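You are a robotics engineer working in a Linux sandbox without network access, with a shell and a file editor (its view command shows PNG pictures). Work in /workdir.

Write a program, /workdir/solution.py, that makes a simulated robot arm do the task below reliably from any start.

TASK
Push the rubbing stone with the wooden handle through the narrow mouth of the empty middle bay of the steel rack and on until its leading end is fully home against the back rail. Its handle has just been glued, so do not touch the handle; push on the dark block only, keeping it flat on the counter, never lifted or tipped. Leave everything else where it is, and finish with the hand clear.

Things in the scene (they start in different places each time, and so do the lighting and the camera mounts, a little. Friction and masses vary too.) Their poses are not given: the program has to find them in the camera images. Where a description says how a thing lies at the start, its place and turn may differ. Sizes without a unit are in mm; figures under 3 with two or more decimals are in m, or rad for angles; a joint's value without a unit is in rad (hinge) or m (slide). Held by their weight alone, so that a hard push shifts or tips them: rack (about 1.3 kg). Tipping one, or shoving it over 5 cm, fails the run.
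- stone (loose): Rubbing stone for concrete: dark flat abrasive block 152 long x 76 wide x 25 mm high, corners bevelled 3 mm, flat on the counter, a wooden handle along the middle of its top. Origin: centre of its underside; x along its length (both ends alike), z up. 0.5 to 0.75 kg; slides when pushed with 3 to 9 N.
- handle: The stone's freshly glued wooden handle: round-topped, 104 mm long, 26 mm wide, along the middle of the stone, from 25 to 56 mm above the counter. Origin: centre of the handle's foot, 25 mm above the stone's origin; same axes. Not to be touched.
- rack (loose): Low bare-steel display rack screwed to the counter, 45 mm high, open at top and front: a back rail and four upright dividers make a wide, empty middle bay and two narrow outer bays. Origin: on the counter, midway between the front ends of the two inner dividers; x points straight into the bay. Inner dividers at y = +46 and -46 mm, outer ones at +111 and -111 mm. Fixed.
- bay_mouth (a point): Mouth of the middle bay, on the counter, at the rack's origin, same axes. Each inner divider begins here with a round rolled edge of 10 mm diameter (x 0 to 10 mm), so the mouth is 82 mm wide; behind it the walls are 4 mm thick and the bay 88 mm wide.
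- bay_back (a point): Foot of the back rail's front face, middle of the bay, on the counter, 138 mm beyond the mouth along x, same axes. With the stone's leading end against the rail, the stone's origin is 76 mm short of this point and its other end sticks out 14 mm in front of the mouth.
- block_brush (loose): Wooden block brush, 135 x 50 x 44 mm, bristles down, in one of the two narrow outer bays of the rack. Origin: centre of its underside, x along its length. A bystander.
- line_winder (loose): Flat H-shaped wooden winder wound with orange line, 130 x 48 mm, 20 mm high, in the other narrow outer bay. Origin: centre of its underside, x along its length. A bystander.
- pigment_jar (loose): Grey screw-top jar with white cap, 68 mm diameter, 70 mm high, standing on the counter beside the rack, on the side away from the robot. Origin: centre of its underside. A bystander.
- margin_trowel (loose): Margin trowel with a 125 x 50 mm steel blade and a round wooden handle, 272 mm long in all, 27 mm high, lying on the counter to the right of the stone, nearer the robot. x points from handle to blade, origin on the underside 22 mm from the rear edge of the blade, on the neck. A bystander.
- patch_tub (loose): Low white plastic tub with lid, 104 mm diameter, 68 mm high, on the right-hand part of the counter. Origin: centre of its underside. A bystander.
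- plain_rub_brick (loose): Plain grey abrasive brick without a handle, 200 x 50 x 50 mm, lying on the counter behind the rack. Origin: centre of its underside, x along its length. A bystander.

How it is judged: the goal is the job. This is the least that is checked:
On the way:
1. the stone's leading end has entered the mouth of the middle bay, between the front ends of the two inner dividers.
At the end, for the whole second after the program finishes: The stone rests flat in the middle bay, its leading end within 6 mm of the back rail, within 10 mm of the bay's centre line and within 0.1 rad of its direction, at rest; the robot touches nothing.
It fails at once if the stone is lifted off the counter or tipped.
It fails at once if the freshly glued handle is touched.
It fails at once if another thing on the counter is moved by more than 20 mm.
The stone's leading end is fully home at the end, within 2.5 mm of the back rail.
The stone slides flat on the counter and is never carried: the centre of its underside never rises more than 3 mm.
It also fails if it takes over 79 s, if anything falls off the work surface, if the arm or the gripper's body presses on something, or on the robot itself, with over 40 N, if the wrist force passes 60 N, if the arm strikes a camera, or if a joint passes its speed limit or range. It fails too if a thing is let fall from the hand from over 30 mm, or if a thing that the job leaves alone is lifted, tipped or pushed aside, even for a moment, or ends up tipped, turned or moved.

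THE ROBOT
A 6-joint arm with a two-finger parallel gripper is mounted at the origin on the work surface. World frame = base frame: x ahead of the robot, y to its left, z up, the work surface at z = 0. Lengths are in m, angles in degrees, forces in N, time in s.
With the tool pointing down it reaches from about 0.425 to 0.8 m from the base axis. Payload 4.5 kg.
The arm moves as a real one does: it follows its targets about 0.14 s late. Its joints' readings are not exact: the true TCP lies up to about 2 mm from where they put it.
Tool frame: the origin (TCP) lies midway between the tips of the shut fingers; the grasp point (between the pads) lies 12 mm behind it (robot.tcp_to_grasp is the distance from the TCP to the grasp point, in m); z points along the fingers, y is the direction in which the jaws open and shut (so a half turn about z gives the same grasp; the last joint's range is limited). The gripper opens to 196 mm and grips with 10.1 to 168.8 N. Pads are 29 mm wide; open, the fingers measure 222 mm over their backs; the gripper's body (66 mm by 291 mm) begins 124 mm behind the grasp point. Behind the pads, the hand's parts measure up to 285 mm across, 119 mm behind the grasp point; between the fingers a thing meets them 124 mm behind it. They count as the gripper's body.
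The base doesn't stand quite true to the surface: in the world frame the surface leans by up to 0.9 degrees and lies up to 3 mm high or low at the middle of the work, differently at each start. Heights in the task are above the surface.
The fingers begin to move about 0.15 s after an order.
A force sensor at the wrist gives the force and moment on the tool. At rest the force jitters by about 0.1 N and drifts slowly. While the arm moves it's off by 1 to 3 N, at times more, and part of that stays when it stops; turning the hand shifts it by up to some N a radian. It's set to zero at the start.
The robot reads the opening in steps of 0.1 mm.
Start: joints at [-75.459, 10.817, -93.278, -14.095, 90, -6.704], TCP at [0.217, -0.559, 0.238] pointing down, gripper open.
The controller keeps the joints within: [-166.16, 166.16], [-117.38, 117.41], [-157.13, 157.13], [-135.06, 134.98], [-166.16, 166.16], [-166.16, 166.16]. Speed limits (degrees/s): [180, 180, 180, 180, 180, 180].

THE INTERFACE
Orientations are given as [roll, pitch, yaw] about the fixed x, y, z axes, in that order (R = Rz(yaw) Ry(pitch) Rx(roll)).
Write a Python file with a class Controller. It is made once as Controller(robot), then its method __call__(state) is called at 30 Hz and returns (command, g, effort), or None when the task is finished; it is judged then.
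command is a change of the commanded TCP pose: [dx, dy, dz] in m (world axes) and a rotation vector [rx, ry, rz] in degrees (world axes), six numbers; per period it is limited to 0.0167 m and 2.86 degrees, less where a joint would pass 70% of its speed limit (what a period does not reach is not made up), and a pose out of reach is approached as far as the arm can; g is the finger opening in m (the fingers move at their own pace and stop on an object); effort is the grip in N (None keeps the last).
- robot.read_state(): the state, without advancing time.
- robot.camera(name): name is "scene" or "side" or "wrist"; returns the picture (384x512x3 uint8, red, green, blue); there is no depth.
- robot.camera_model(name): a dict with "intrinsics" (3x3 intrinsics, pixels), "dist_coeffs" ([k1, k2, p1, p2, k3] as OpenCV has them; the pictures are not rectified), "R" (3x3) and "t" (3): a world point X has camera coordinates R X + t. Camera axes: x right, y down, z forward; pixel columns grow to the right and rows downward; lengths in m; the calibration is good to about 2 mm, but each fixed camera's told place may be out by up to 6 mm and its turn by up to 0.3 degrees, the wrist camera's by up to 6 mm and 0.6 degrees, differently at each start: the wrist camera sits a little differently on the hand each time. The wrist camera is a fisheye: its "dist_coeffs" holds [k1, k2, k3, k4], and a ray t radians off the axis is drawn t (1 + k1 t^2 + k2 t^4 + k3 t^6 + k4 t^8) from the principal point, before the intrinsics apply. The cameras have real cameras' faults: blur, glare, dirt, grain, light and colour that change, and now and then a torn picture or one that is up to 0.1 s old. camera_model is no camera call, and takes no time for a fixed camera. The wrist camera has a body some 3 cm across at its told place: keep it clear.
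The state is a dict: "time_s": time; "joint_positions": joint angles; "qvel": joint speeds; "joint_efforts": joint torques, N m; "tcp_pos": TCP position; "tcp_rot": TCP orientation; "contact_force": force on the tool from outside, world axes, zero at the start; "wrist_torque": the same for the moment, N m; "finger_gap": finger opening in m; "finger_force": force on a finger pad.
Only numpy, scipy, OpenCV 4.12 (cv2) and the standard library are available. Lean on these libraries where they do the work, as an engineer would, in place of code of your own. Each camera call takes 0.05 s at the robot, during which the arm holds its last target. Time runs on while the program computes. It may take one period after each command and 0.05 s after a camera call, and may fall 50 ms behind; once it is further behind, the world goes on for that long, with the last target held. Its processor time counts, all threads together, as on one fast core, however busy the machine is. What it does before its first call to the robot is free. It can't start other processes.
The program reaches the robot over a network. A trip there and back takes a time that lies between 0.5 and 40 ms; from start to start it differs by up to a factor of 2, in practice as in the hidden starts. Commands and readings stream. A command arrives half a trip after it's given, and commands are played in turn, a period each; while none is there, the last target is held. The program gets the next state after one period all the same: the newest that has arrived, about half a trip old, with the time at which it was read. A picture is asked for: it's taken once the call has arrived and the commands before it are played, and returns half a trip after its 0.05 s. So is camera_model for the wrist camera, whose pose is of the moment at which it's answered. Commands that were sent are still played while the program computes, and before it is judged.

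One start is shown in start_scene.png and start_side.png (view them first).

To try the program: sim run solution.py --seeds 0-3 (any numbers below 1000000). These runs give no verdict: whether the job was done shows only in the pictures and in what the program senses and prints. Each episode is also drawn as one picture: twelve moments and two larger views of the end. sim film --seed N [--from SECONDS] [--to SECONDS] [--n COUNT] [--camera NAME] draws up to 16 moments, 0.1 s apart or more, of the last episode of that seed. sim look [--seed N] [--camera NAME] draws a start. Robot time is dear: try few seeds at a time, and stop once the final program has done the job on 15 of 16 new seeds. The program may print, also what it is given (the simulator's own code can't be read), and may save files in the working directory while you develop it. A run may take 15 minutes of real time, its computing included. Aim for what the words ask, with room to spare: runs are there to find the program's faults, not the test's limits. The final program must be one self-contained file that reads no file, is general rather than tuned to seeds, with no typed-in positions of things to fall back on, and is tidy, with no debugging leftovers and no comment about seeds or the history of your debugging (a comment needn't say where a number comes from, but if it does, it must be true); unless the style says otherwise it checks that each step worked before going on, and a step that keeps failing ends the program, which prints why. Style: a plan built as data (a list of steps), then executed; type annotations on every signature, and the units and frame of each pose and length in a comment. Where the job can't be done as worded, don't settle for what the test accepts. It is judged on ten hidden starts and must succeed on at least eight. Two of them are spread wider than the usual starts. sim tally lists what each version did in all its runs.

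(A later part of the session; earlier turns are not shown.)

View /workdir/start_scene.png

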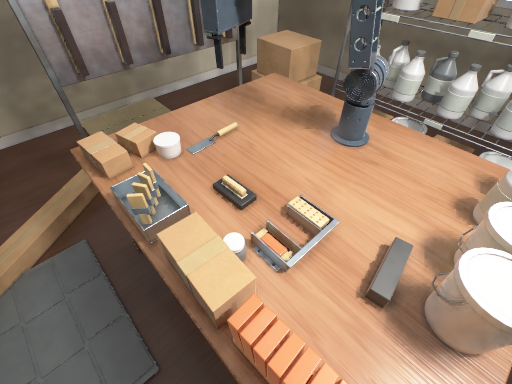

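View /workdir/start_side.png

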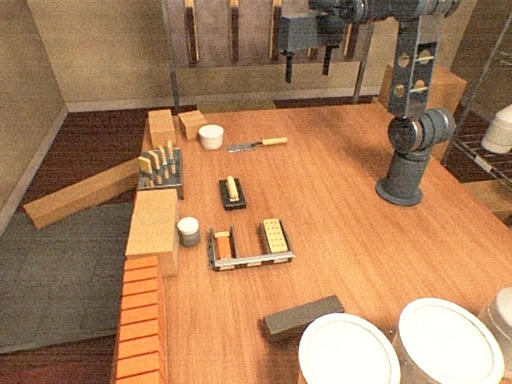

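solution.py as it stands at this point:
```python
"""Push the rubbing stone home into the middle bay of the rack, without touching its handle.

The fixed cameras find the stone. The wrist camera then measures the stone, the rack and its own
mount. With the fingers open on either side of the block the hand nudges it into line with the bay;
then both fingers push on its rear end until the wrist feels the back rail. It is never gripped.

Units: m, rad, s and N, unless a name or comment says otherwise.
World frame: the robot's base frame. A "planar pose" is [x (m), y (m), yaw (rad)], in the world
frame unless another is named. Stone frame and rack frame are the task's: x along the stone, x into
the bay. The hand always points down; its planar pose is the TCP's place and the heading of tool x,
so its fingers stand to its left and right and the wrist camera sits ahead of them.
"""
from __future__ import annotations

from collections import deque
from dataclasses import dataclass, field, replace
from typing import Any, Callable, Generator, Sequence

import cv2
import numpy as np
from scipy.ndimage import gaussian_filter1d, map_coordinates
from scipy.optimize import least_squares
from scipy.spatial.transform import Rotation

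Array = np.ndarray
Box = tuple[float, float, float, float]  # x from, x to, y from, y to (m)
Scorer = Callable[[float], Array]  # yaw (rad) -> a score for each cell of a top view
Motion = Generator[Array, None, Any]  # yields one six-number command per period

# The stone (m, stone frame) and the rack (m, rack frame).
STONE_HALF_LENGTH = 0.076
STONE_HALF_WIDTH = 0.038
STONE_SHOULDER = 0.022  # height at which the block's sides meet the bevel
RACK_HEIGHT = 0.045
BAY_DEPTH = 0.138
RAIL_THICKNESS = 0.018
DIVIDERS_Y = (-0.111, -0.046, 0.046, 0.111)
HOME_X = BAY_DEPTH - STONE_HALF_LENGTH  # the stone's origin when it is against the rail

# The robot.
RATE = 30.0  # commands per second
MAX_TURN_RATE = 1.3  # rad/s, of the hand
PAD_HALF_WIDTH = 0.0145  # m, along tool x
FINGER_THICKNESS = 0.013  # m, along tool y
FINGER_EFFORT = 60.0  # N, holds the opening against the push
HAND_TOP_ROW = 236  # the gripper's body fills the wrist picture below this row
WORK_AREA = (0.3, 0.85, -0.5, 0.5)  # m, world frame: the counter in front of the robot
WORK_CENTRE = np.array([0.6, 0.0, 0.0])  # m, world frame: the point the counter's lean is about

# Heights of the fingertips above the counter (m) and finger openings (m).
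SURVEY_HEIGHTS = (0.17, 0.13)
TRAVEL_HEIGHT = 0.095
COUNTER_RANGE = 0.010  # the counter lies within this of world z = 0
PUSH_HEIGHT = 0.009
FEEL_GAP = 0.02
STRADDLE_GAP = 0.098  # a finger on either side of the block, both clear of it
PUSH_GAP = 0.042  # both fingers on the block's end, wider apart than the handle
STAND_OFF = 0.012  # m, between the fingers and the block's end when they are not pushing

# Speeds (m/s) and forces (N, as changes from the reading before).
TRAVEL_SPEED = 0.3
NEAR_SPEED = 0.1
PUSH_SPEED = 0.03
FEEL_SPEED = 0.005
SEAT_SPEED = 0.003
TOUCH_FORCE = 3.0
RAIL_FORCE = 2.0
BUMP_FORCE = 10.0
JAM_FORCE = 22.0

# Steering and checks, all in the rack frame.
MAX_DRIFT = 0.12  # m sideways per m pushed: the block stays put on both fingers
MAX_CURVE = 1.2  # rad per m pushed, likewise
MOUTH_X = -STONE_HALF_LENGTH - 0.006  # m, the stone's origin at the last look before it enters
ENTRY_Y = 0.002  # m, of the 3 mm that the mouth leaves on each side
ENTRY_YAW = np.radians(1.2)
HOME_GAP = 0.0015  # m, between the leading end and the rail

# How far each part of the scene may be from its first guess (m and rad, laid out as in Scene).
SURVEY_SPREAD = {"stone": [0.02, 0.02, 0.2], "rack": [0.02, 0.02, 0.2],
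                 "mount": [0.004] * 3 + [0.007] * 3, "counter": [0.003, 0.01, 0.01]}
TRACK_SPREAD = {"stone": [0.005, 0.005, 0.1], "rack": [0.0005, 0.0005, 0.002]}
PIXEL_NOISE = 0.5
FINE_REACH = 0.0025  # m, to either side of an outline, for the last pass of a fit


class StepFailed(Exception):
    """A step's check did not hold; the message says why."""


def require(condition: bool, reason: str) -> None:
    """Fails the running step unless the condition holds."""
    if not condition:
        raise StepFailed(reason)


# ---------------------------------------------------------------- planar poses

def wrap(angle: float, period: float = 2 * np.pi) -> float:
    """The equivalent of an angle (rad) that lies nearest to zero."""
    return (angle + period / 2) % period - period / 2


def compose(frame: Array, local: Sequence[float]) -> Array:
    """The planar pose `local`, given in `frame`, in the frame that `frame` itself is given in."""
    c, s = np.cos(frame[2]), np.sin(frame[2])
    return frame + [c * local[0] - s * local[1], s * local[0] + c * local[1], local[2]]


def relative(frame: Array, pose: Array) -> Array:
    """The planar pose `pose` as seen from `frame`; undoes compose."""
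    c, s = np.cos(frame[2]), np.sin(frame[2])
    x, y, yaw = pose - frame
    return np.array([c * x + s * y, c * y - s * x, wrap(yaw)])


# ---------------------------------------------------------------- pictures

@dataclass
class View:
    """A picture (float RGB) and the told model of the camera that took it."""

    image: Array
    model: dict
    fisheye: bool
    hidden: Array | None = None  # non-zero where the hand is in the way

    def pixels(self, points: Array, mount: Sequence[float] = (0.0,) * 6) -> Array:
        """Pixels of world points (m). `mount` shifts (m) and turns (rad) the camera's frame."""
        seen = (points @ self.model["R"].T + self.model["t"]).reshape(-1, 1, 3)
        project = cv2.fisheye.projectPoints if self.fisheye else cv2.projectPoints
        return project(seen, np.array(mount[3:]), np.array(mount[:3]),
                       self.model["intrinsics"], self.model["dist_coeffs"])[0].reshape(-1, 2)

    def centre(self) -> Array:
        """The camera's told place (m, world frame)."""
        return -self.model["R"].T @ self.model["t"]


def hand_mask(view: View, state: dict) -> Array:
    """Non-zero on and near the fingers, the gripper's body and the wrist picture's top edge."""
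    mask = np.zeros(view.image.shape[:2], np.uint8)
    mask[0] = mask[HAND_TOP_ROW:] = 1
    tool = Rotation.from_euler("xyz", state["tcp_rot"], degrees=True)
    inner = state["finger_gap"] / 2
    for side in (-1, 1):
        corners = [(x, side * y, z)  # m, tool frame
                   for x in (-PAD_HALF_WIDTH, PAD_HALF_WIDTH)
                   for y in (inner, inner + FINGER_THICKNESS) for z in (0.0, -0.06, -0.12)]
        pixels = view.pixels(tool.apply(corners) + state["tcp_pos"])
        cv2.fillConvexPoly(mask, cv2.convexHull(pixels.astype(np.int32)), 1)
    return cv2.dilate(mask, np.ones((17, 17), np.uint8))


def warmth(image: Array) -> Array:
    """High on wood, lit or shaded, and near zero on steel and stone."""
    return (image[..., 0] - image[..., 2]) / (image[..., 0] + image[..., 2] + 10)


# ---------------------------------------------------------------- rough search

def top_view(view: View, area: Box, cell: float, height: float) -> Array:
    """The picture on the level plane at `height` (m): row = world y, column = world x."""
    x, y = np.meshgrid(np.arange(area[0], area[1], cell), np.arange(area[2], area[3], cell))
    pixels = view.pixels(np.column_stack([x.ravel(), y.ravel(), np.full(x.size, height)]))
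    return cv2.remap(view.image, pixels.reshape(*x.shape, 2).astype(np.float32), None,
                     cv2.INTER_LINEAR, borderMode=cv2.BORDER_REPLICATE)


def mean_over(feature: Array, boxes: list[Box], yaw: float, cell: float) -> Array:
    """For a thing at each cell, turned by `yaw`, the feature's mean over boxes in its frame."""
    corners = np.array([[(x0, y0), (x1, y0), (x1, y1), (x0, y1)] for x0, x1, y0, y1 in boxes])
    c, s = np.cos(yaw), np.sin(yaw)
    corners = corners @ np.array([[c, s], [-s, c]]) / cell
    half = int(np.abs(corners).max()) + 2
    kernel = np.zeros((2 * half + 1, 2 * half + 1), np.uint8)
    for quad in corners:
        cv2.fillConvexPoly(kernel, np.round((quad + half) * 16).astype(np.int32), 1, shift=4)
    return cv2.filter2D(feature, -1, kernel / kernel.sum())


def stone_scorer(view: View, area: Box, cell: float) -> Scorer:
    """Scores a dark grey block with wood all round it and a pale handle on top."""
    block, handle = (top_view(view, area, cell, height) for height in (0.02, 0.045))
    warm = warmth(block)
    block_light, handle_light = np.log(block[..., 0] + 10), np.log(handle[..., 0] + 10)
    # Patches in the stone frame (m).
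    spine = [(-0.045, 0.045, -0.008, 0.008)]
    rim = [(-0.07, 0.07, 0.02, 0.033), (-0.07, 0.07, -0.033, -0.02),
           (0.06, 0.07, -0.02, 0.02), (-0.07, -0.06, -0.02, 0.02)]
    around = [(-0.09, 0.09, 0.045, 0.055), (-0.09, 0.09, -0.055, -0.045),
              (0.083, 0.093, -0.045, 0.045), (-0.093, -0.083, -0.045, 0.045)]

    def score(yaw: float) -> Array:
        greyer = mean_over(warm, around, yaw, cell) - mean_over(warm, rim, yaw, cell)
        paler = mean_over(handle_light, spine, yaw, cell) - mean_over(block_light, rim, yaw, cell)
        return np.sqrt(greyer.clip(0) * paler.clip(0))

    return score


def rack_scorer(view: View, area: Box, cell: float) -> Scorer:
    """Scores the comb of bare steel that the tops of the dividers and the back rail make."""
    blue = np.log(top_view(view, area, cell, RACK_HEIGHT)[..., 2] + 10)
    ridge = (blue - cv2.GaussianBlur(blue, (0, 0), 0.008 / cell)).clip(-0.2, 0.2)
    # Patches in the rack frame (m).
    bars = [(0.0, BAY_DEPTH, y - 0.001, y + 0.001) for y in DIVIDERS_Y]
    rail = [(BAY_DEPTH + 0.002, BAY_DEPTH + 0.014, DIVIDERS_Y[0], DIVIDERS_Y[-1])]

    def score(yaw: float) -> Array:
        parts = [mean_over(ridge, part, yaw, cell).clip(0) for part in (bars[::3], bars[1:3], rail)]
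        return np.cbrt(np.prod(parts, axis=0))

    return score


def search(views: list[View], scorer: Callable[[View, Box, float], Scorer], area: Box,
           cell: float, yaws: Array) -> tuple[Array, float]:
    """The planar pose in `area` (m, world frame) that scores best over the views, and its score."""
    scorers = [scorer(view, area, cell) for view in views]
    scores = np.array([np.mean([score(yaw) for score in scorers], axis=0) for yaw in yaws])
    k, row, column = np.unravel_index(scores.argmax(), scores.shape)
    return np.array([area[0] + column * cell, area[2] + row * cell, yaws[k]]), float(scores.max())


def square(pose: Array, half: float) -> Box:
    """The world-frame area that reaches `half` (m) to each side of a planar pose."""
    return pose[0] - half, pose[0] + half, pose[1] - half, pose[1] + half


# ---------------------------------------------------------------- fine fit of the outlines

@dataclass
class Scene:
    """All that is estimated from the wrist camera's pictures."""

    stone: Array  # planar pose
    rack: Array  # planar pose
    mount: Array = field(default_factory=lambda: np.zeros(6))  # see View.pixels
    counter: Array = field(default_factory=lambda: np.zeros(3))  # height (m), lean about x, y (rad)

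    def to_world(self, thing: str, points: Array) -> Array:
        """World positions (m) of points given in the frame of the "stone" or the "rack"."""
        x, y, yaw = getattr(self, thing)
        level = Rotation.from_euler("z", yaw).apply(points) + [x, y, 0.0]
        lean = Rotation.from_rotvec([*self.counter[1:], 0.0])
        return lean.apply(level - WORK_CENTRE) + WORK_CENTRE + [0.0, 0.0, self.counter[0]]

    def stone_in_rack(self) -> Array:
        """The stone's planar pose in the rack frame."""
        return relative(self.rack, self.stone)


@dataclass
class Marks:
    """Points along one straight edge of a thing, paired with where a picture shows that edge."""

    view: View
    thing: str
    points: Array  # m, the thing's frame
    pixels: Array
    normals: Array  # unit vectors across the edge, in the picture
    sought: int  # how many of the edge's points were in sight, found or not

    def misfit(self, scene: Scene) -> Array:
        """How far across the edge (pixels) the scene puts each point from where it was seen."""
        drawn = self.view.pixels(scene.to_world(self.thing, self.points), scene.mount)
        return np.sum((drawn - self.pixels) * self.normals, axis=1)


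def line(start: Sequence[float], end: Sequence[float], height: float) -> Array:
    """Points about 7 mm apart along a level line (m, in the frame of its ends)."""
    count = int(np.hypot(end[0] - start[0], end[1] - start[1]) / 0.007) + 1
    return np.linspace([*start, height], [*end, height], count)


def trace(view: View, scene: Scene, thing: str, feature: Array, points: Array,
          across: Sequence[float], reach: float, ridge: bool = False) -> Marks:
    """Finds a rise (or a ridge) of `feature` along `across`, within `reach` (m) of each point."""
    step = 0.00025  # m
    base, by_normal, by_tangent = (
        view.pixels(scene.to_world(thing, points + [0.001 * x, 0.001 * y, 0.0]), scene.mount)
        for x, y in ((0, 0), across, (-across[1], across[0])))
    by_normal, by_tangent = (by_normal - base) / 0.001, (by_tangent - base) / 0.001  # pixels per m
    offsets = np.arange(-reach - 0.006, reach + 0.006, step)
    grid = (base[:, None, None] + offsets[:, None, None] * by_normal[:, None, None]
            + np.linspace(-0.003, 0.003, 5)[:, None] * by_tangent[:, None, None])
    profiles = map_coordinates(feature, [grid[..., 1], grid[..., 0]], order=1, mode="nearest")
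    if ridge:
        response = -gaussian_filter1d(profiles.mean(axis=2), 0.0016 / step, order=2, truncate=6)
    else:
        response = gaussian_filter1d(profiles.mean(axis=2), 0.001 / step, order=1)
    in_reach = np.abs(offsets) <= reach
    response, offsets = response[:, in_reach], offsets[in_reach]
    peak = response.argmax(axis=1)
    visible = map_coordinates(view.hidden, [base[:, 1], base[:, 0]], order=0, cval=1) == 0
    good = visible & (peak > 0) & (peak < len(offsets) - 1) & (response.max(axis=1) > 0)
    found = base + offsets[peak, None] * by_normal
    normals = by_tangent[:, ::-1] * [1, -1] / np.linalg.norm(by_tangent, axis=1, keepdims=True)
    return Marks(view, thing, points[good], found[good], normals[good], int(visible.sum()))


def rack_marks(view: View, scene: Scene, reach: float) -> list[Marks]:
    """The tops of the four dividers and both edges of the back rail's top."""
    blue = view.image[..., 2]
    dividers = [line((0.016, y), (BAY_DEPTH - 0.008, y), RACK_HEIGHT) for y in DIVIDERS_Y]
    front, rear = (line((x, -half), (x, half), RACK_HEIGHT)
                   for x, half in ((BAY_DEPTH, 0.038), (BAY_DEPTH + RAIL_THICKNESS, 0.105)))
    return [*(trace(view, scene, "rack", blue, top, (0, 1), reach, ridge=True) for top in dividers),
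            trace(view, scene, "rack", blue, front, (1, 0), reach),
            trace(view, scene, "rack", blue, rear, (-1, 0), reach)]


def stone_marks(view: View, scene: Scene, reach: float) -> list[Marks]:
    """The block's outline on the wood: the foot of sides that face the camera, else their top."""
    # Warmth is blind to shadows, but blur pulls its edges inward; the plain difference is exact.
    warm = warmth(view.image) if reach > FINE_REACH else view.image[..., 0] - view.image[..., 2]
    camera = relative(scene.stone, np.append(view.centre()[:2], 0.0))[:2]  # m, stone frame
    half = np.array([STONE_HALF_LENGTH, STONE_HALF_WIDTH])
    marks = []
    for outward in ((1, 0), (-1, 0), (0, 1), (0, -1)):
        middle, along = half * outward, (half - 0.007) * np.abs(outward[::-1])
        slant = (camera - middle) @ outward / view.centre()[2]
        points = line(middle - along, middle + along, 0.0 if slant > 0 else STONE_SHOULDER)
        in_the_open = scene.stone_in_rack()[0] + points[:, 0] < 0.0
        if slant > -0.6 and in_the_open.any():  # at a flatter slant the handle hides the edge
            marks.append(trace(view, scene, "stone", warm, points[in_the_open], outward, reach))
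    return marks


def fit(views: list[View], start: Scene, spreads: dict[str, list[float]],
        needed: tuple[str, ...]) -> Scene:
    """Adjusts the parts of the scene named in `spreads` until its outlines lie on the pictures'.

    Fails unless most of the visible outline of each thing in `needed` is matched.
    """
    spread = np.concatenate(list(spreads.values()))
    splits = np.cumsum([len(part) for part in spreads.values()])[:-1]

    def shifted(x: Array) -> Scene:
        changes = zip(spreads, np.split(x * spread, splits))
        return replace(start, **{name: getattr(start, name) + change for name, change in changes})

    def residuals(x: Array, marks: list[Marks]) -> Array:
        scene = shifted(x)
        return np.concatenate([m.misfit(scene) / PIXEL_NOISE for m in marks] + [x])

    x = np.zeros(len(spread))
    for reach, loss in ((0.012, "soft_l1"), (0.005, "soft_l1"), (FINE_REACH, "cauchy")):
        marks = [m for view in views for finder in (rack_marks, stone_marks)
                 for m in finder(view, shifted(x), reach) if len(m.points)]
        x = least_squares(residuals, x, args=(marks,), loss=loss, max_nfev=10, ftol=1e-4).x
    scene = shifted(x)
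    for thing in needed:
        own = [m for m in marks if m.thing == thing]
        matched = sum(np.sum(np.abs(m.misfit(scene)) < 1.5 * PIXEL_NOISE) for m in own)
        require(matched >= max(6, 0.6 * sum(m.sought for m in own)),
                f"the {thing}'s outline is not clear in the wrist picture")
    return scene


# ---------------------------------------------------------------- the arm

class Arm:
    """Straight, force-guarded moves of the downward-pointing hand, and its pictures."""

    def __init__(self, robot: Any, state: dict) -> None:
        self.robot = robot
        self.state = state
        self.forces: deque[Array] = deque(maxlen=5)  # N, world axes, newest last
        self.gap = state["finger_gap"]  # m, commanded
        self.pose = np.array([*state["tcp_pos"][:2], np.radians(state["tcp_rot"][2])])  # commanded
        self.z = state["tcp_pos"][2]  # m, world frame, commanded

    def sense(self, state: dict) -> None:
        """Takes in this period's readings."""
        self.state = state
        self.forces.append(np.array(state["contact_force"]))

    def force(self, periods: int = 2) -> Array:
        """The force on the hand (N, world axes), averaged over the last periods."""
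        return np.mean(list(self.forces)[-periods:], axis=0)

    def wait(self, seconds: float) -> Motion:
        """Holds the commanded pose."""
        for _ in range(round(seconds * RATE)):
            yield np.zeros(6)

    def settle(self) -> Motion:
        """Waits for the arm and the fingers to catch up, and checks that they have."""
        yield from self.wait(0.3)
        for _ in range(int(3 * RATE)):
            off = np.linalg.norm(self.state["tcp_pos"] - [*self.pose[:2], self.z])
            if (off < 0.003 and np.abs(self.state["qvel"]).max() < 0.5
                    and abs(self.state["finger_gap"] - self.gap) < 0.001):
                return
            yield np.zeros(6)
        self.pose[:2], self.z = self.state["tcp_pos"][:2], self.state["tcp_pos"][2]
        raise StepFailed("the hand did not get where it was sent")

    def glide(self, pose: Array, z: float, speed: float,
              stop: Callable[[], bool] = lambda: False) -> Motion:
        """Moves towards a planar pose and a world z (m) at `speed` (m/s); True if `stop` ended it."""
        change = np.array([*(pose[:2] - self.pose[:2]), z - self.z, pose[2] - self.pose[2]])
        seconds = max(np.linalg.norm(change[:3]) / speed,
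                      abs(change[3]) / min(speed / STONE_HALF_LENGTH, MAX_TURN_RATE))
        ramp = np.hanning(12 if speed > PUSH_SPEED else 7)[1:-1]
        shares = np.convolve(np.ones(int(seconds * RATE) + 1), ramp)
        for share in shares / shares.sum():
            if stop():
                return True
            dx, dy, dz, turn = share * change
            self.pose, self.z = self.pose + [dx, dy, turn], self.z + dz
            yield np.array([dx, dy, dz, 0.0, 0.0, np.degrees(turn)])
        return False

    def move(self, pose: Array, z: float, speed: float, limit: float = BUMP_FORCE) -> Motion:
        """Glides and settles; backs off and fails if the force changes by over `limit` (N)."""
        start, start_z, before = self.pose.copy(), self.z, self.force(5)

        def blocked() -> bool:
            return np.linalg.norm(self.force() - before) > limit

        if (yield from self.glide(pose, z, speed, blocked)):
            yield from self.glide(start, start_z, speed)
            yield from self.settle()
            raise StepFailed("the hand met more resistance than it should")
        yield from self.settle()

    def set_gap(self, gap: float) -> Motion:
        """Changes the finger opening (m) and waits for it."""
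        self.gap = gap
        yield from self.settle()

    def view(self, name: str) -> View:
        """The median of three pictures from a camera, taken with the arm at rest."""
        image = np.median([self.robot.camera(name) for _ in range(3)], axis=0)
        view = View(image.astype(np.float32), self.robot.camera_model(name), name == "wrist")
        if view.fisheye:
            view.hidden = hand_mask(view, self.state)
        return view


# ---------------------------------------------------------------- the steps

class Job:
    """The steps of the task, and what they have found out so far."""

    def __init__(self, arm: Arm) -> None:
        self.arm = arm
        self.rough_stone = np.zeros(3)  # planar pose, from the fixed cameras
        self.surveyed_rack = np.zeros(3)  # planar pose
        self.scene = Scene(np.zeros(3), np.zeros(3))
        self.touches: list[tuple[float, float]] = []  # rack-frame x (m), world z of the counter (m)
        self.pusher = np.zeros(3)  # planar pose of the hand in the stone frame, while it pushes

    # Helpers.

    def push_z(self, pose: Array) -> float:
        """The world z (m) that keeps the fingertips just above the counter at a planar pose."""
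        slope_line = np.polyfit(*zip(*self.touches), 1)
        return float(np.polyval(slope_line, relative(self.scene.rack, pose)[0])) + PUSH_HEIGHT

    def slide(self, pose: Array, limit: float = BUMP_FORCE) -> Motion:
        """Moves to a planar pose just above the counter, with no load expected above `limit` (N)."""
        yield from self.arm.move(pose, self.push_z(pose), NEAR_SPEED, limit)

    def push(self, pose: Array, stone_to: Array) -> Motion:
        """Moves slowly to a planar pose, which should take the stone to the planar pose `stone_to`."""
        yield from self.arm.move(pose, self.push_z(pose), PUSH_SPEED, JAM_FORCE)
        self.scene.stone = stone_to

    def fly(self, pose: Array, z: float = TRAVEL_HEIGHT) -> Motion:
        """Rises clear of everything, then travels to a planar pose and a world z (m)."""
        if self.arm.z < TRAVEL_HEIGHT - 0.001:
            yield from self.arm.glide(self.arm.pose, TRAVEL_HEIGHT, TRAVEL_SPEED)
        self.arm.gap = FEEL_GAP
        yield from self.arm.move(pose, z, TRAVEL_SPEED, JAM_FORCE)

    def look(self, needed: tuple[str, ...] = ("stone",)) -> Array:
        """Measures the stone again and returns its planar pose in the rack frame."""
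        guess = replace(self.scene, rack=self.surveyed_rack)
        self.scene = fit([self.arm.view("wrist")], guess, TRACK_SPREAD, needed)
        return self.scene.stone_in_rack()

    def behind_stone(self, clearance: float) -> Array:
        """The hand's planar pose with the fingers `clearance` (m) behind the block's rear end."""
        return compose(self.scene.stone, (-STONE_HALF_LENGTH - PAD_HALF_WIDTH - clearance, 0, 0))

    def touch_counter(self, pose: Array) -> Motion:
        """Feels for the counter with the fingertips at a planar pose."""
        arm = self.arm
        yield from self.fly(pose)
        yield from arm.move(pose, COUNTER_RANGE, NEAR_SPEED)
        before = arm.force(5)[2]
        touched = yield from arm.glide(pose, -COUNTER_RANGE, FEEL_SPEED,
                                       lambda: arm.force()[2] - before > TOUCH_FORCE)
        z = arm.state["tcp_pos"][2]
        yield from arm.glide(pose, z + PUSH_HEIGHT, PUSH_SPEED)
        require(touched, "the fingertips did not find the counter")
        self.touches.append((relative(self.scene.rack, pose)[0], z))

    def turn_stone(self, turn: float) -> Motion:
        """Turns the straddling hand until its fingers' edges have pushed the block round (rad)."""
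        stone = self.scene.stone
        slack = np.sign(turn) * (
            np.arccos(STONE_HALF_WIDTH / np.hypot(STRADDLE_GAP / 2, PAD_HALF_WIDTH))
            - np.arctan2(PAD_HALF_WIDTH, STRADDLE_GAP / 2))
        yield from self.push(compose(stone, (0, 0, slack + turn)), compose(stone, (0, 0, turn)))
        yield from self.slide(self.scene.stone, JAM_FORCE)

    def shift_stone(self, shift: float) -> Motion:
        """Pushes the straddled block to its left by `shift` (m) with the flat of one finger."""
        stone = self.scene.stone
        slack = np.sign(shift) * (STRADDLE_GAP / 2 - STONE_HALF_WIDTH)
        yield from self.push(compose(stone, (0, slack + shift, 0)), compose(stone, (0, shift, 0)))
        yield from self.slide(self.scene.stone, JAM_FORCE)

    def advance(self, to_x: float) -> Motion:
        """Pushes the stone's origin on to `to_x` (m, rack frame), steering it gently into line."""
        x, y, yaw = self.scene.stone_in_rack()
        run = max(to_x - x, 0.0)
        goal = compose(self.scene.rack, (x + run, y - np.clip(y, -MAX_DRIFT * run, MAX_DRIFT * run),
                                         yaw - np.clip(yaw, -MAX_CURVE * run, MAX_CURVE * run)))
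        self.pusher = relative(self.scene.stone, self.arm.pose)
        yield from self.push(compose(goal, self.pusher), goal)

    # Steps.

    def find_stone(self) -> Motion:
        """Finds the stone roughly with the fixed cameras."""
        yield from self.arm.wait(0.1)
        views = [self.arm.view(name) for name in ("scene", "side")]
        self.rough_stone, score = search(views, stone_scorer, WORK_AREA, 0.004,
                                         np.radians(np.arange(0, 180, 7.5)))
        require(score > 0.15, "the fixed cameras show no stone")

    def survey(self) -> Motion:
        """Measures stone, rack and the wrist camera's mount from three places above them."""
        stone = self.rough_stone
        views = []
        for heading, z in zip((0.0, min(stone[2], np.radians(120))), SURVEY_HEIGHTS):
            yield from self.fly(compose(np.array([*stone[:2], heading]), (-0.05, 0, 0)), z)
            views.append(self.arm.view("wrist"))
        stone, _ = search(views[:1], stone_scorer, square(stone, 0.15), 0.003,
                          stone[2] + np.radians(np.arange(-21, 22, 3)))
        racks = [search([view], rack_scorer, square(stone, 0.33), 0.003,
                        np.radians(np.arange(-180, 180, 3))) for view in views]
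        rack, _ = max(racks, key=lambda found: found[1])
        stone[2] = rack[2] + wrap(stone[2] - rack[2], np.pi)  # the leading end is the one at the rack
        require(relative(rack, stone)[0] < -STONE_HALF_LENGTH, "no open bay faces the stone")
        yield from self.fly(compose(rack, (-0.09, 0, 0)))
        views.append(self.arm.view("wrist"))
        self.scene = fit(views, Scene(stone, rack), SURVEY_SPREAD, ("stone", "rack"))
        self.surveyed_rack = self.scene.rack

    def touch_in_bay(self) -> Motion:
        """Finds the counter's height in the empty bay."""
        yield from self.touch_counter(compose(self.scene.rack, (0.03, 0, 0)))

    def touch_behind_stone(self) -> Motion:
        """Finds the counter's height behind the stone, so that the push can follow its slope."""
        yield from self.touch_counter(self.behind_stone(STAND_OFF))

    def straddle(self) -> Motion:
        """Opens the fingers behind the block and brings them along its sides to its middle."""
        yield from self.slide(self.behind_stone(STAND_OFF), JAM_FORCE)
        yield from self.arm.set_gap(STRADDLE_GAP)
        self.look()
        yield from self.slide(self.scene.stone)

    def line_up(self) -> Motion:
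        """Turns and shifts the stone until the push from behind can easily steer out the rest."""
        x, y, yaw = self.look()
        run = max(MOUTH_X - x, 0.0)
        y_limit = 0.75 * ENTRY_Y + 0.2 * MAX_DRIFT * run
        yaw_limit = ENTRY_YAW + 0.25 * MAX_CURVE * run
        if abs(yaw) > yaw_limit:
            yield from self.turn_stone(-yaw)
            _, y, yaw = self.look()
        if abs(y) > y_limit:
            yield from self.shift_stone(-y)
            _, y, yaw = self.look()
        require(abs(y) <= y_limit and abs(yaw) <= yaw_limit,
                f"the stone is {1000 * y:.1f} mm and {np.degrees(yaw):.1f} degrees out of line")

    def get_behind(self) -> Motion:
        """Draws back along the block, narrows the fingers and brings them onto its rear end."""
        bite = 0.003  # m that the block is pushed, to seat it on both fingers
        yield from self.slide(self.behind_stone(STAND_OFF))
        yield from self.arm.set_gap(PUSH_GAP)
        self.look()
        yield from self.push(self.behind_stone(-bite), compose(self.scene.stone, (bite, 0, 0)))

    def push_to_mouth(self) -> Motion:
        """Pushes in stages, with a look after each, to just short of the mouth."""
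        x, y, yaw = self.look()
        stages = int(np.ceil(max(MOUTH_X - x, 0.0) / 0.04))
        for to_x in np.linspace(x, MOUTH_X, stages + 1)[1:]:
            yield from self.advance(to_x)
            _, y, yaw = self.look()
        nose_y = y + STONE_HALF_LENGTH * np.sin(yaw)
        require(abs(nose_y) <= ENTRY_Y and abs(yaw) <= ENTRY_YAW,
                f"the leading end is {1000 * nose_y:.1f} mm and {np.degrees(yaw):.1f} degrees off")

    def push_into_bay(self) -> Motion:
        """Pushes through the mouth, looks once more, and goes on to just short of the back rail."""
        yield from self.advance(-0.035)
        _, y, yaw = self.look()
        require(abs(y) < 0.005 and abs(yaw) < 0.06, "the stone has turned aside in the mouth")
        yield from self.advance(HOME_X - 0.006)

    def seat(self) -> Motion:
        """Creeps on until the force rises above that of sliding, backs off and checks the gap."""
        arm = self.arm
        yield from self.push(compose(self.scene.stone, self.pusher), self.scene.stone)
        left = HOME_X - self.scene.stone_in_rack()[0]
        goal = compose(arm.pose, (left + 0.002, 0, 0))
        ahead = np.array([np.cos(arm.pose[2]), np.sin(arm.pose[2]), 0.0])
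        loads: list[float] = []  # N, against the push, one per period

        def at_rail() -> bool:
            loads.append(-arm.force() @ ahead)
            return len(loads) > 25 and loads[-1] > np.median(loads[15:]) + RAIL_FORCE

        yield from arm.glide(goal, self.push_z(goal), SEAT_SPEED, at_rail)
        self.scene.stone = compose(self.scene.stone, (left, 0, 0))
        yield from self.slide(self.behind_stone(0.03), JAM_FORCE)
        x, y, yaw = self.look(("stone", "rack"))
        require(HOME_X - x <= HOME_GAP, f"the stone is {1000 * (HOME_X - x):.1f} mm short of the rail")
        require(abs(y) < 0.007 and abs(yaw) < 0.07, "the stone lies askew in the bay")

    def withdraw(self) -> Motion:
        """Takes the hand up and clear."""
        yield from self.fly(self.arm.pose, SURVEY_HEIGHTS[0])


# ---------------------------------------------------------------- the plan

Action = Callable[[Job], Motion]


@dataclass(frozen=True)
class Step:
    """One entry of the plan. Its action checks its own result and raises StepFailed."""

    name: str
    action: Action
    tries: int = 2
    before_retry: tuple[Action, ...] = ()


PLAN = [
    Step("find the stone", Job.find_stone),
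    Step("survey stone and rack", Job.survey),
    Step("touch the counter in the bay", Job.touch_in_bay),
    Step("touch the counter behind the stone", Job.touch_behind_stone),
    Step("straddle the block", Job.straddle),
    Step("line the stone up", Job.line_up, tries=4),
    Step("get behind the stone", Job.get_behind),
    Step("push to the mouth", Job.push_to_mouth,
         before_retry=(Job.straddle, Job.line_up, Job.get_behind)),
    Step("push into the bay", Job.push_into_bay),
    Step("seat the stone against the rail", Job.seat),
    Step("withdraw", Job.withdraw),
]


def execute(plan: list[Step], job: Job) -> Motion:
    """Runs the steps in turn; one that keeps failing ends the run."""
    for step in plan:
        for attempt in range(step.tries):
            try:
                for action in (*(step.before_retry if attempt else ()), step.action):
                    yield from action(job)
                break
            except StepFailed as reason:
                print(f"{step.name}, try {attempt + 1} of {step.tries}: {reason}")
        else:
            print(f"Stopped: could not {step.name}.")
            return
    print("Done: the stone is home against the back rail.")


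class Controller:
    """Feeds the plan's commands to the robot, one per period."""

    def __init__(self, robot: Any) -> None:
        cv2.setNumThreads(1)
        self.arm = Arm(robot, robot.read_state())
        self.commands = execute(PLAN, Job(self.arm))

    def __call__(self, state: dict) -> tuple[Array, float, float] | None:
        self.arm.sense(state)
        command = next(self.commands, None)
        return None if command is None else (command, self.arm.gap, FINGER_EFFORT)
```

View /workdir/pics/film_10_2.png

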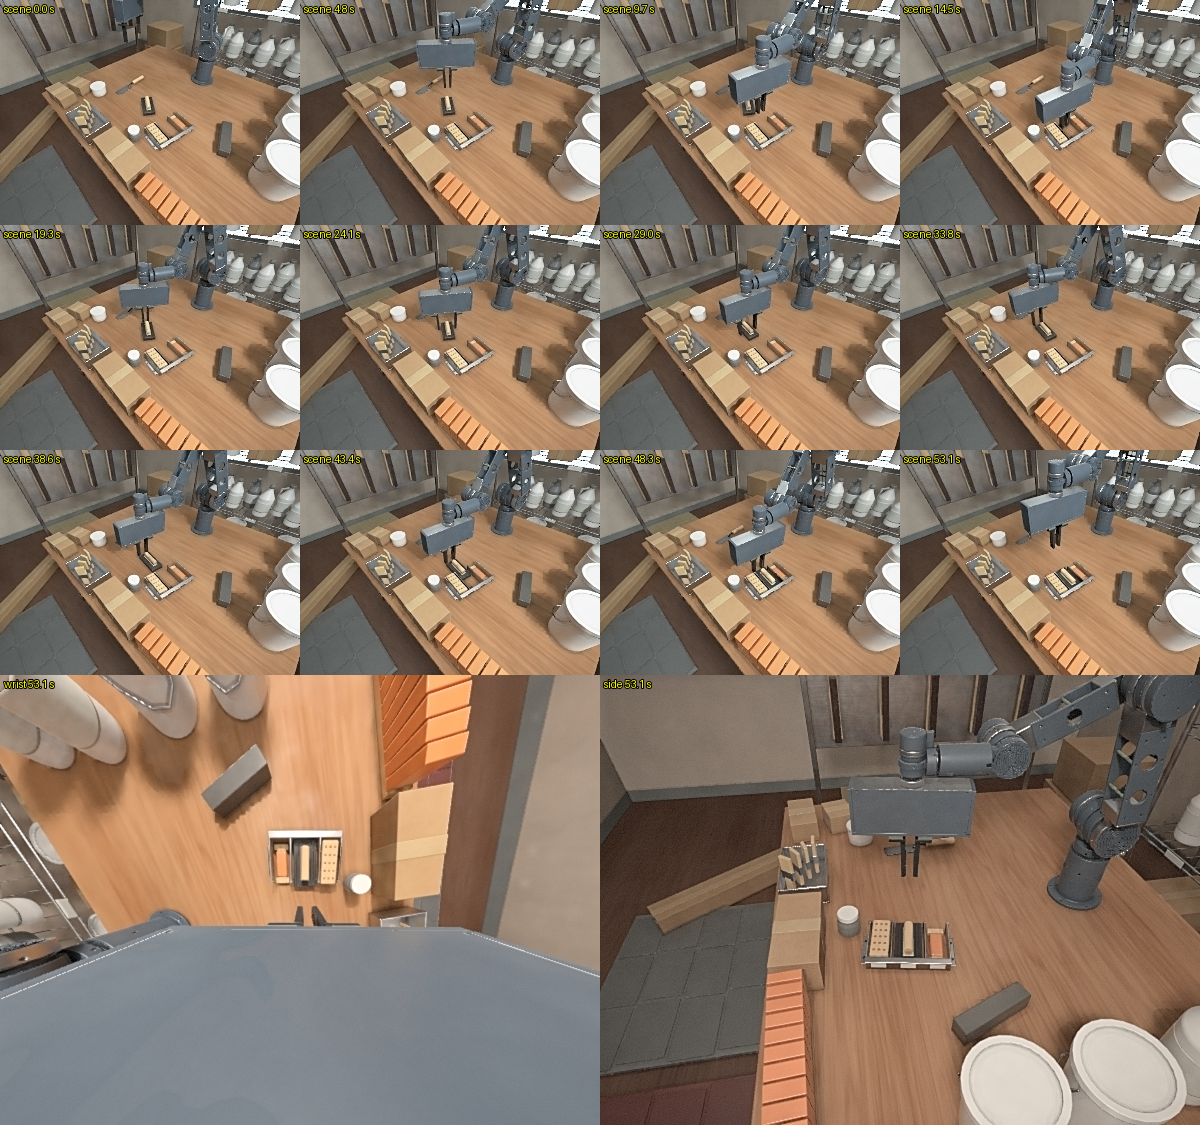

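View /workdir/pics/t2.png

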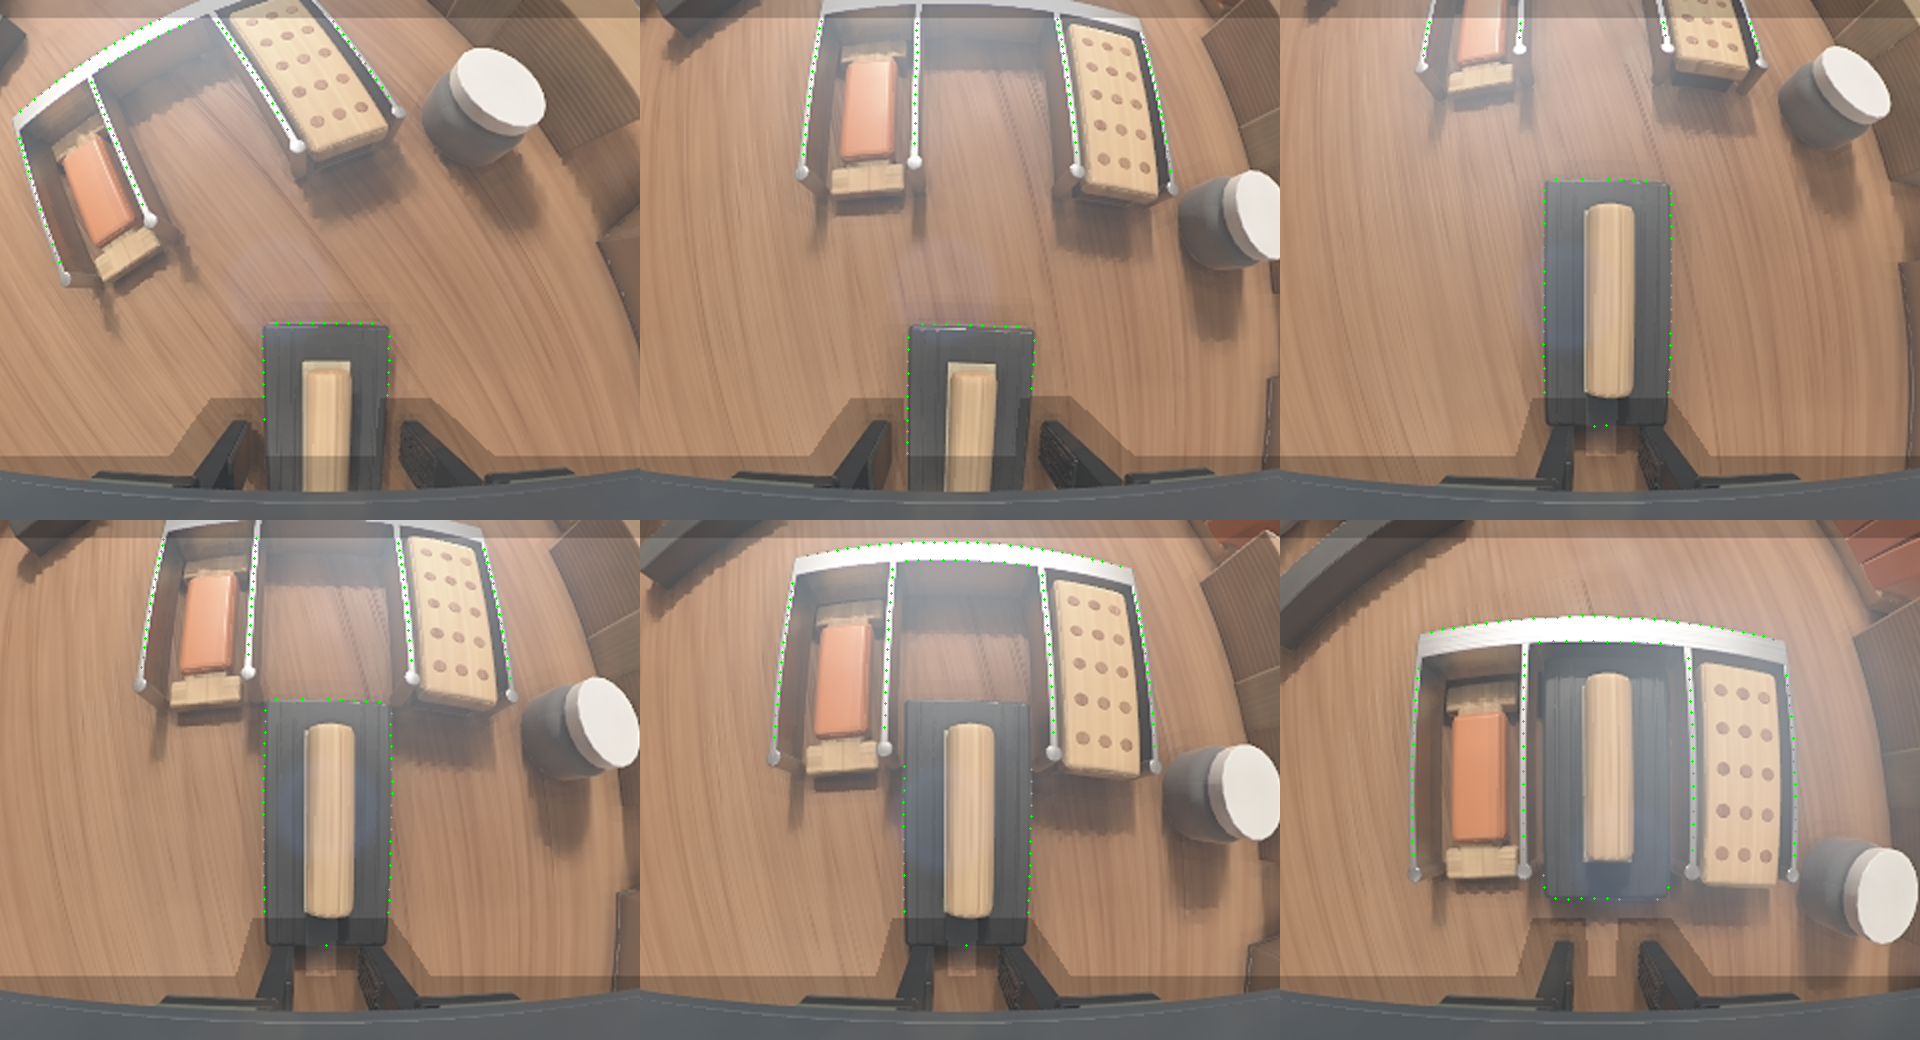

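```bash
cd /workdir; python3 - <<'E'
s=open('solution.py').read()
def rep(a,b):
    global s
    assert s.count(a)==1,(s.count(a),a)
    s=s.replace(a,b)
rep('''        in_the_open = scene.stone_in_rack()[0] + points[:, 0] < 0.0
''','''        wood_until = 0.07 if outward == (1, 0) else 0.0  # m, rack x: beyond it steel is the backdrop
        in_the_open = scene.stone_in_rack()[0] + points[:, 0] < wood_until
''')
rep("FEEL_SPEED = 0.005","FEEL_SPEED = 0.004")
rep("TOUCH_FORCE = 3.0","TOUCH_FORCE = 2.5")
rep("lambda: arm.force()[2] - before","lambda: arm.force(1)[2] - before")
rep('''        yield from arm.glide(pose, z + PUSH_HEIGHT, PUSH_SPEED)
''','''        yield from arm.glide(pose, z + PUSH_HEIGHT, NEAR_SPEED, ramp=1)
''')
rep('''              stop: Callable[[], bool] = lambda: False) -> Motion:
        """Moves towards a planar pose and a world z (m) at `speed` (m/s); True if `stop` ended it."""
''','''              stop: Callable[[], bool] = lambda: False, ramp: int = 5) -> Motion:
        """Moves towards a planar pose and a world z (m) at `speed` (m/s); True if `stop` ended it.

        `ramp` is the number of periods spent gathering speed and losing it.
        """
''')
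rep('''        ramp = np.hanning(12 if speed > PUSH_SPEED else 7)[1:-1]
        shares = np.convolve(np.ones(int(seconds * RATE) + 1), ramp)
''','''        shares = np.convolve(np.ones(int(seconds * RATE) + 1), np.hanning(ramp + 2)[1:-1])
''')
rep('''        if (yield from self.glide(pose, z, speed, blocked)):''','''        if (yield from self.glide(pose, z, speed, blocked, ramp=10 if speed > PUSH_SPEED else 5)):''')
rep("self.arm.glide(self.arm.pose, TRAVEL_HEIGHT, TRAVEL_SPEED)","self.arm.glide(self.arm.pose, TRAVEL_HEIGHT, TRAVEL_SPEED, ramp=10)")
open('solution.py','w').write(s)
E
cat > dev/summ.py <<'E'
import pickle,sys,glob,numpy as np
sys.path.insert(0,'.')
import solution as S
for f in sys.argv[1:]:
    L=pickle.load(open(f,'rb'));A=np.array(L['log']);t=A[:,0];ev={n:tt for tt,n in L['ev'][::-1]}
    if 'withdraw' not in ev: print(f,'NOT FINISHED');continue
    F=[r for r in L['fits'] if 'out' in r]
    rack=F[0]['out']['rack'];yaw=np.radians(A[:,4]);fa=A[:,5]*np.cos(yaw)+A[:,6]*np.sin(yaw)
    w=(t>ev['push to the mouth'])&(t<ev['seat the stone against the rail']);s=(t>ev['seat the stone against the rail'])&(t<ev['withdraw'])
    hx=np.array([S.relative(rack,np.r_[a[1:3],0])[0] for a in A[s]]);cx=np.array([S.relative(rack,a[8:11])[0] for a in A[s]])
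    k=cx.argmax();base=np.median(fa[s][15:k]);K=np.array([1e3,1e3,57.3])
    o=F[-1]['out'];st=S.relative(rack,F[0]['out']['stone'])*K
    print(f[-14:],'T %.1f'%t[-1],'start',st.round(0),'Fz %.1f..%.1f'%(A[w,7].min(),A[w,7].max()),'Fx %.1f'%fa[w].min(),'rail dF %.1f'%(base-fa[s].min()),'pre %.1f'%(base-fa[s][15:k-5].min()),'hand max %.2f cmd %.2f'%(hx.max()*1e3,cx.max()*1e3),'end',(S.relative(o['rack'],o['stone'])*K).round(1),'rack moved',(S.relative(rack,o['rack'])*K).round(1),'steps',len(L['ev']))
E
cat solution.py dev/tail.py > dev/dbg.py; sim run dev/dbg.py --seeds 7-10; python3 dev/summ.py $(ls data/r_* | tail -5)
```

```text
seed 7: ran (54.09 s, 3.12 s of it while the program computed)
  peaks (forces smoothed over 0.04 s; joint_speed as a share of its limit): {'wrist_N': 14.11, 'joint_speed': 0.43}
  printed:
    0.0 find the stone
    0.1 survey stone and rack
       9.8 fit exp [-186.7    25.62   18.  ] got [-184.53   26.31   18.44] rack [536.7  237.36  82.83] hand-in-stone [ 84.11 -53.5  -17.27] [-2.26 -2.86 -0.3 ] [-0.62  0.29 -0.62] [-0.05  1.02 -0.27]
    9.8 touch the counter in the bay
    14.8 touch the counter behind the stone
    21.5 straddle the block
       22.8 fit exp [-184.53   26.31   18.44] got [-184.69   26.69   18.42] rack [536.55 237.38  82.83] hand-in-stone [-102.52   -0.58    0.01]
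    24.8 line the stone up
       24.8 fit exp [-184.69   26.85   18.42] got [-185.17   25.96   18.62] rack [536.4  237.61  82.86] hand-in-stone [ 0.49  0.54 -0.24]
       28.7 fit exp [-184.98   26.18    0.03] got [-184.83   25.09    0.66] rack [536.12 237.39  82.82] hand-in-stone [-0.11  0.46 -0.61]
       31.4 fit exp [-184.58    0.63    0.65] got [-184.94   -0.57    0.48] rack [536.07 237.39  82.83] hand-in-stone [0.41 0.57 0.16]
    31.4 get behind the stone
       34.0 fit exp [-184.98    0.05    0.49] got [-184.36    0.24    0.35] rack [536.62 237.37  82.83] hand-in-stone [-103.12   -0.49    0.13]
    35.2 push to the mouth
       35.2 fit exp [-181.36    0.33    0.35] got [-182.15   -0.25    0.1 ] rack [536.32 237.39  82.83] hand-in-stone [-89.69  -0.18   0.25]
       37.1 fit exp [-148.79    0.36    0.  ] got [-148.58   -0.57   -0.01] rack [536.03 237.39  82.83] hand-in-stone [-89.84   0.07   0.26]
       39.0 fit exp [-115.44    0.66   -0.  ] got [-115.35    0.42    0.  ] rack [536.14 237.39  82.84] hand-in-stone [-89.9   -0.2    0.25]
       41.0 fit exp [-82.04   0.54   0.01] got [-81.99  -0.1   -0.03] rack [536.14 237.39  82.84] hand-in-stone [-89.91  -0.14   0.27]
    41.0 push into the bay
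       43.3 fit exp [-35.04   0.55   0.01] got [-35.02   0.19  -0.02] rack [536.26 237.29  82.88] hand-in-stone [-89.81  -0.16   0.26]
    47.1 seat the stone against the rail
       50.9 fit exp [61.88  0.48  0.05] got [61.84 -0.4  -0.15] rack [536.31 237.19  82.86] hand-in-stone [-120.25    0.13    0.17]
    50.9 withdraw
    Done: the stone is home against the back rail.
    /workdir/data/r_9214483308.pkl [[  30.      4.43]
     [-281.77    0.57]]
seed 8: ran (50.82 s, 3.42 s of it while the program computed)
  peaks (forces smoothed over 0.04 s; joint_speed as a share of its limit): {'wrist_N': 12.88, 'joint_speed': 0.43}
  printed:
    0.0 find the stone
    0.1 survey stone and rack
       9.4 fit exp [-143.02   -1.65   -6.  ] got [-144.58   -7.71   -7.27] rack [563.45 211.27  97.61] hand-in-stone [52.2  12.85  8.66] [-3.7  -0.87  0.19] [-0.36  0.5   0.  ] [-0.19 -0.02  0.16]
    9.4 touch the counter in the bay
    15.6 touch the counter behind the stone
    22.3 straddle the block
       23.5 fit exp [-144.58   -7.71   -7.27] got [-144.7    -7.84   -7.26] rack [563.17 211.24  97.62] hand-in-stone [-102.37   -0.1    -0.01]
    25.4 line the stone up
       25.4 fit exp [-144.7    -7.57   -7.26] got [-144.72   -7.85   -7.28] rack [563.29 211.27  97.58] hand-in-stone [0.01 0.05 0.05]
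       28.7 fit exp [-144.71   -7.63   -0.03] got [-145.26   -8.21   -1.45] rack [563.47 211.01  97.59] hand-in-stone [0.81 0.53 1.45]
       30.8 fit exp [-145.32    0.07   -1.48] got [-146.     -0.47   -2.13] rack [563.4 211.2  97.6] hand-in-stone [0.73 0.49 0.66]
    30.8 get behind the stone
       33.2 fit exp [-146.07   -0.4    -2.14] got [-145.58   -0.7    -1.89] rack [563.24 211.25  97.62] hand-in-stone [-102.99    0.56   -0.25]
    34.5 push to the mouth
       34.5 fit exp [-142.58   -0.62   -1.88] got [-143.32   -1.3    -2.29] rack [563.29 211.25  97.62] hand-in-stone [-89.78  -0.06   0.4 ]
       36.2 fit exp [-112.66    0.15   -0.17] got [-112.72   -0.02   -0.21] rack [563.32 211.26  97.63] hand-in-stone [-89.72  -0.     0.41]
       38.0 fit exp [-82.     0.1    0.02] got [-82.     0.05   0.09] rack [563.38 211.26  97.61] hand-in-stone [-89.73   0.1    0.34]
    38.0 push into the bay
       40.3 fit exp [-35.     0.06   0.  ] got [-35.06   0.14   0.07] rack [563.41 211.35  97.59] hand-in-stone [-89.76   0.06   0.29]
    44.0 seat the stone against the rail
       47.7 fit exp [62.09  0.01 -0.02] got [62.16 -0.05  0.02] rack [563.35 211.51  97.56] hand-in-stone [-120.82    0.03    0.01]
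    47.7 withdraw
    Done: the stone is home against the back rail.
    /workdir/data/r_9214481574.pkl [[  30.     -0.56]
     [-246.25   -0.35]]
seed 9: ran (53.91 s, 3.2 s of it while the program computed)
  peaks (forces smoothed over 0.04 s; joint_speed as a share of its limit): {'wrist_N': 17.86, 'joint_speed': 0.42}
  printed:
    0.0 find the stone
    0.1 survey stone and rack
       9.3 fit exp [-187.     -8.36   16.5 ] got [-190.75   -9.14   16.33] rack [465.95 135.6   80.34] hand-in-stone [ 90.54 -18.61 -15.66] [ 0.55 -1.65 -0.27] [ 0.01  0.42 -0.4 ] [-0.03 -0.51  0.85]
    9.3 touch the counter in the bay
    15.6 touch the counter behind the stone
    22.1 straddle the block
       23.4 fit exp [-190.75   -9.14   16.33] got [-190.52   -8.96   16.14] rack [465.79 135.62  80.36] hand-in-stone [-102.8    -0.48    0.16]
    25.3 line the stone up
       25.3 fit exp [-190.52   -8.87   16.16] got [-191.63   -8.84   16.21] rack [466.26 136.81  80.37] hand-in-stone [-0.08  0.21 -0.08]
       29.1 fit exp [-190.38   -9.05    0.03] got [-190.16   -9.69    0.57] rack [465.88 135.61  80.35] hand-in-stone [-0.22  0.61 -0.55]
       31.3 fit exp [-190.25    0.03    0.58] got [-189.8    -0.89    0.14] rack [466.01 135.59  80.34] hand-in-stone [-0.45  0.98  0.44]
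    31.3 get behind the stone
       33.9 fit exp [-189.8    -0.96    0.14] got [-190.09   -0.8     0.12] rack [465.95 135.6   80.34] hand-in-stone [-102.2    -0.19    0.02]
    35.1 push to the mouth
       35.1 fit exp [-187.09   -0.79    0.12] got [-188.33   -1.29   -0.28] rack [465.86 135.61  80.34] hand-in-stone [-89.26  -0.21   0.4 ]
       37.1 fit exp [-152.89    0.08    0.  ] got [-152.91   -0.07   -0.  ] rack [465.91 135.6   80.34] hand-in-stone [-89.24  -0.1    0.4 ]
       39.1 fit exp [-117.44    0.04   -0.  ] got [-117.18    0.12    0.02] rack [465.99 135.59  80.33] hand-in-stone [-89.51  -0.13   0.39]
       41.0 fit exp [-82.    -0.03  -0.01] got [-82.11  -0.23   0.  ] rack [465.99 135.59  80.32] hand-in-stone [-89.39   0.08   0.4 ]
    41.0 push into the bay
       43.4 fit exp [-35.    -0.04  -0.01] got [-34.87   0.31   0.05] rack [466.07 135.7   80.35] hand-in-stone [-89.64  -0.03   0.32]
    47.2 seat the stone against the rail
       50.7 fit exp [62.12 -0.09  0.02] got [61.18 -0.05  0.01] rack [466.12 135.32  80.38] hand-in-stone [-119.32    0.2    -0.04]
    50.7 withdraw
    Done: the stone is home against the back rail.
    /workdir/data/r_9214484438.pkl [[  30.     -0.36]
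     [-289.12    1.61]]
seed 10: ran (51.15 s, 3.39 s of it while the program computed)
  peaks (forces smoothed over 0.04 s; joint_speed as a share of its limit): {'wrist_N': 13.4, 'joint_speed': 0.42}
  printed:
    0.0 find the stone
    0.1 survey stone and rack
       8.5 fit exp [-157.36   21.79   -9.  ] got [-160.26   22.98   -9.13] rack [520.9  -14.53  86.9 ] hand-in-stone [74.26 -5.39  9.23] [-4.58  0.16  2.32] [-0.36  0.06 -0.59] [-1.07  0.12  0.63]
    8.5 touch the counter in the bay
    14.2 touch the counter behind the stone
    20.7 straddle the block
       22.0 fit exp [-160.26   22.98   -9.13] got [-160.24   22.95   -9.24] rack [520.52 -14.52  86.92] hand-in-stone [-102.46   -0.46    0.09]
    23.9 line the stone up
       23.9 fit exp [-160.26   23.28   -9.22] got [-160.7    23.26   -9.31] rack [520.78 -14.16  86.93] hand-in-stone [ 0.1  -0.03  0.06]
       27.4 fit exp [-160.34   23.33    0.03] got [-160.69   22.86   -1.6 ] rack [520.83 -14.53  86.9 ] hand-in-stone [0.33 0.41 1.63]
       30.1 fit exp [-161.33    0.09   -1.6 ] got [-161.01   -0.29   -2.12] rack [520.79 -14.52  86.93] hand-in-stone [-0.33  0.32  0.49]
    30.1 get behind the stone
       32.6 fit exp [-161.01   -0.25   -2.09] got [-160.69   -0.5    -1.98] rack [520.71 -14.52  86.91] hand-in-stone [-102.82    0.29   -0.12]
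    33.9 push to the mouth
       33.9 fit exp [-157.69   -0.43   -1.97] got [-158.71   -1.14   -2.35] rack [520.72 -14.52  86.92] hand-in-stone [-89.5    0.03   0.36]
       36.0 fit exp [-120.36    0.16    0.01] got [-120.44   -0.02   -0.05] rack [520.77 -14.52  86.93] hand-in-stone [-89.42   0.09   0.39]
       38.0 fit exp [-82.     0.09   0.03] got [-81.85   0.25  -0.03] rack [520.86 -14.53  86.94] hand-in-stone [-89.57  -0.09   0.42]
    38.0 push into the bay
       40.4 fit exp [-35.     0.02   0.04] got [-35.13  -0.01   0.02] rack [520.94 -14.33  86.89] hand-in-stone [-89.63  -0.09   0.45]
    44.2 seat the stone against the rail
       47.9 fit exp [62.2  -0.03 -0.01] got [61.77  0.14 -0.17] rack [521.18 -14.44  86.9 ] hand-in-stone [-120.18   -0.23    0.16]
    47.9 withdraw
    Done: the stone is home against the back rail.
    /workdir/data/r_9214479928.pkl [[  30.      2.2 ]
     [-261.46    1.13]]
seed 7 drawn, picture: /workdir/pics/film_14_7.png
seed 8 drawn, picture: /workdir/pics/film_14_8.png
seed 9 drawn, picture: /workdir/pics/film_14_9.png
seed 10 drawn, picture: /workdir/pics/film_14_10.png
4 run
9214379888.pkl T 51.7 start [-164.   16.  -25.] Fz -2.3..4.9 Fx -4.0 rail dF 3.4 pre 0.5 hand max -28.65 cmd -27.25 end [61.1 -0.2 -0. ] rack moved [-0.2  0.3  0. ] steps 11
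9214479928.pkl T 49.8 start [-160.   23.   -9.] Fz -1.9..3.9 Fx -4.7 rail dF 2.8 pre 0.5 hand max -27.82 cmd -26.81 end [61.8  0.1 -0.2] rack moved [ 0.1 -0.3 -0. ] steps 11
9214481574.pkl T 49.5 start [-145.   -8.   -7.] Fz -2.1..2.7 Fx -0.9 rail dF 2.1 pre 0.3 hand max -27.78 cmd -27.15 end [62.2 -0.1  0. ] rack moved [ 0.3  0.1 -0. ] steps 11
9214483308.pkl T 52.8 start [-185.   26.   18.] Fz -2.2..4.1 Fx -4.3 rail dF 3.8 pre 0.3 hand max -28.35 cmd -27.12 end [61.8 -0.4 -0.2] rack moved [-0.2  0.4  0. ] steps 11
9214484438.pkl T 52.6 start [-191.   -9.   16.] Fz -2.1..2.7 Fx -2.7 rail dF 3.1 pre 0.3 hand max -28.50 cmd -27.50 end [61.2 -0.   0. ] rack moved [-0.2 -0.2  0. ] steps 11
```

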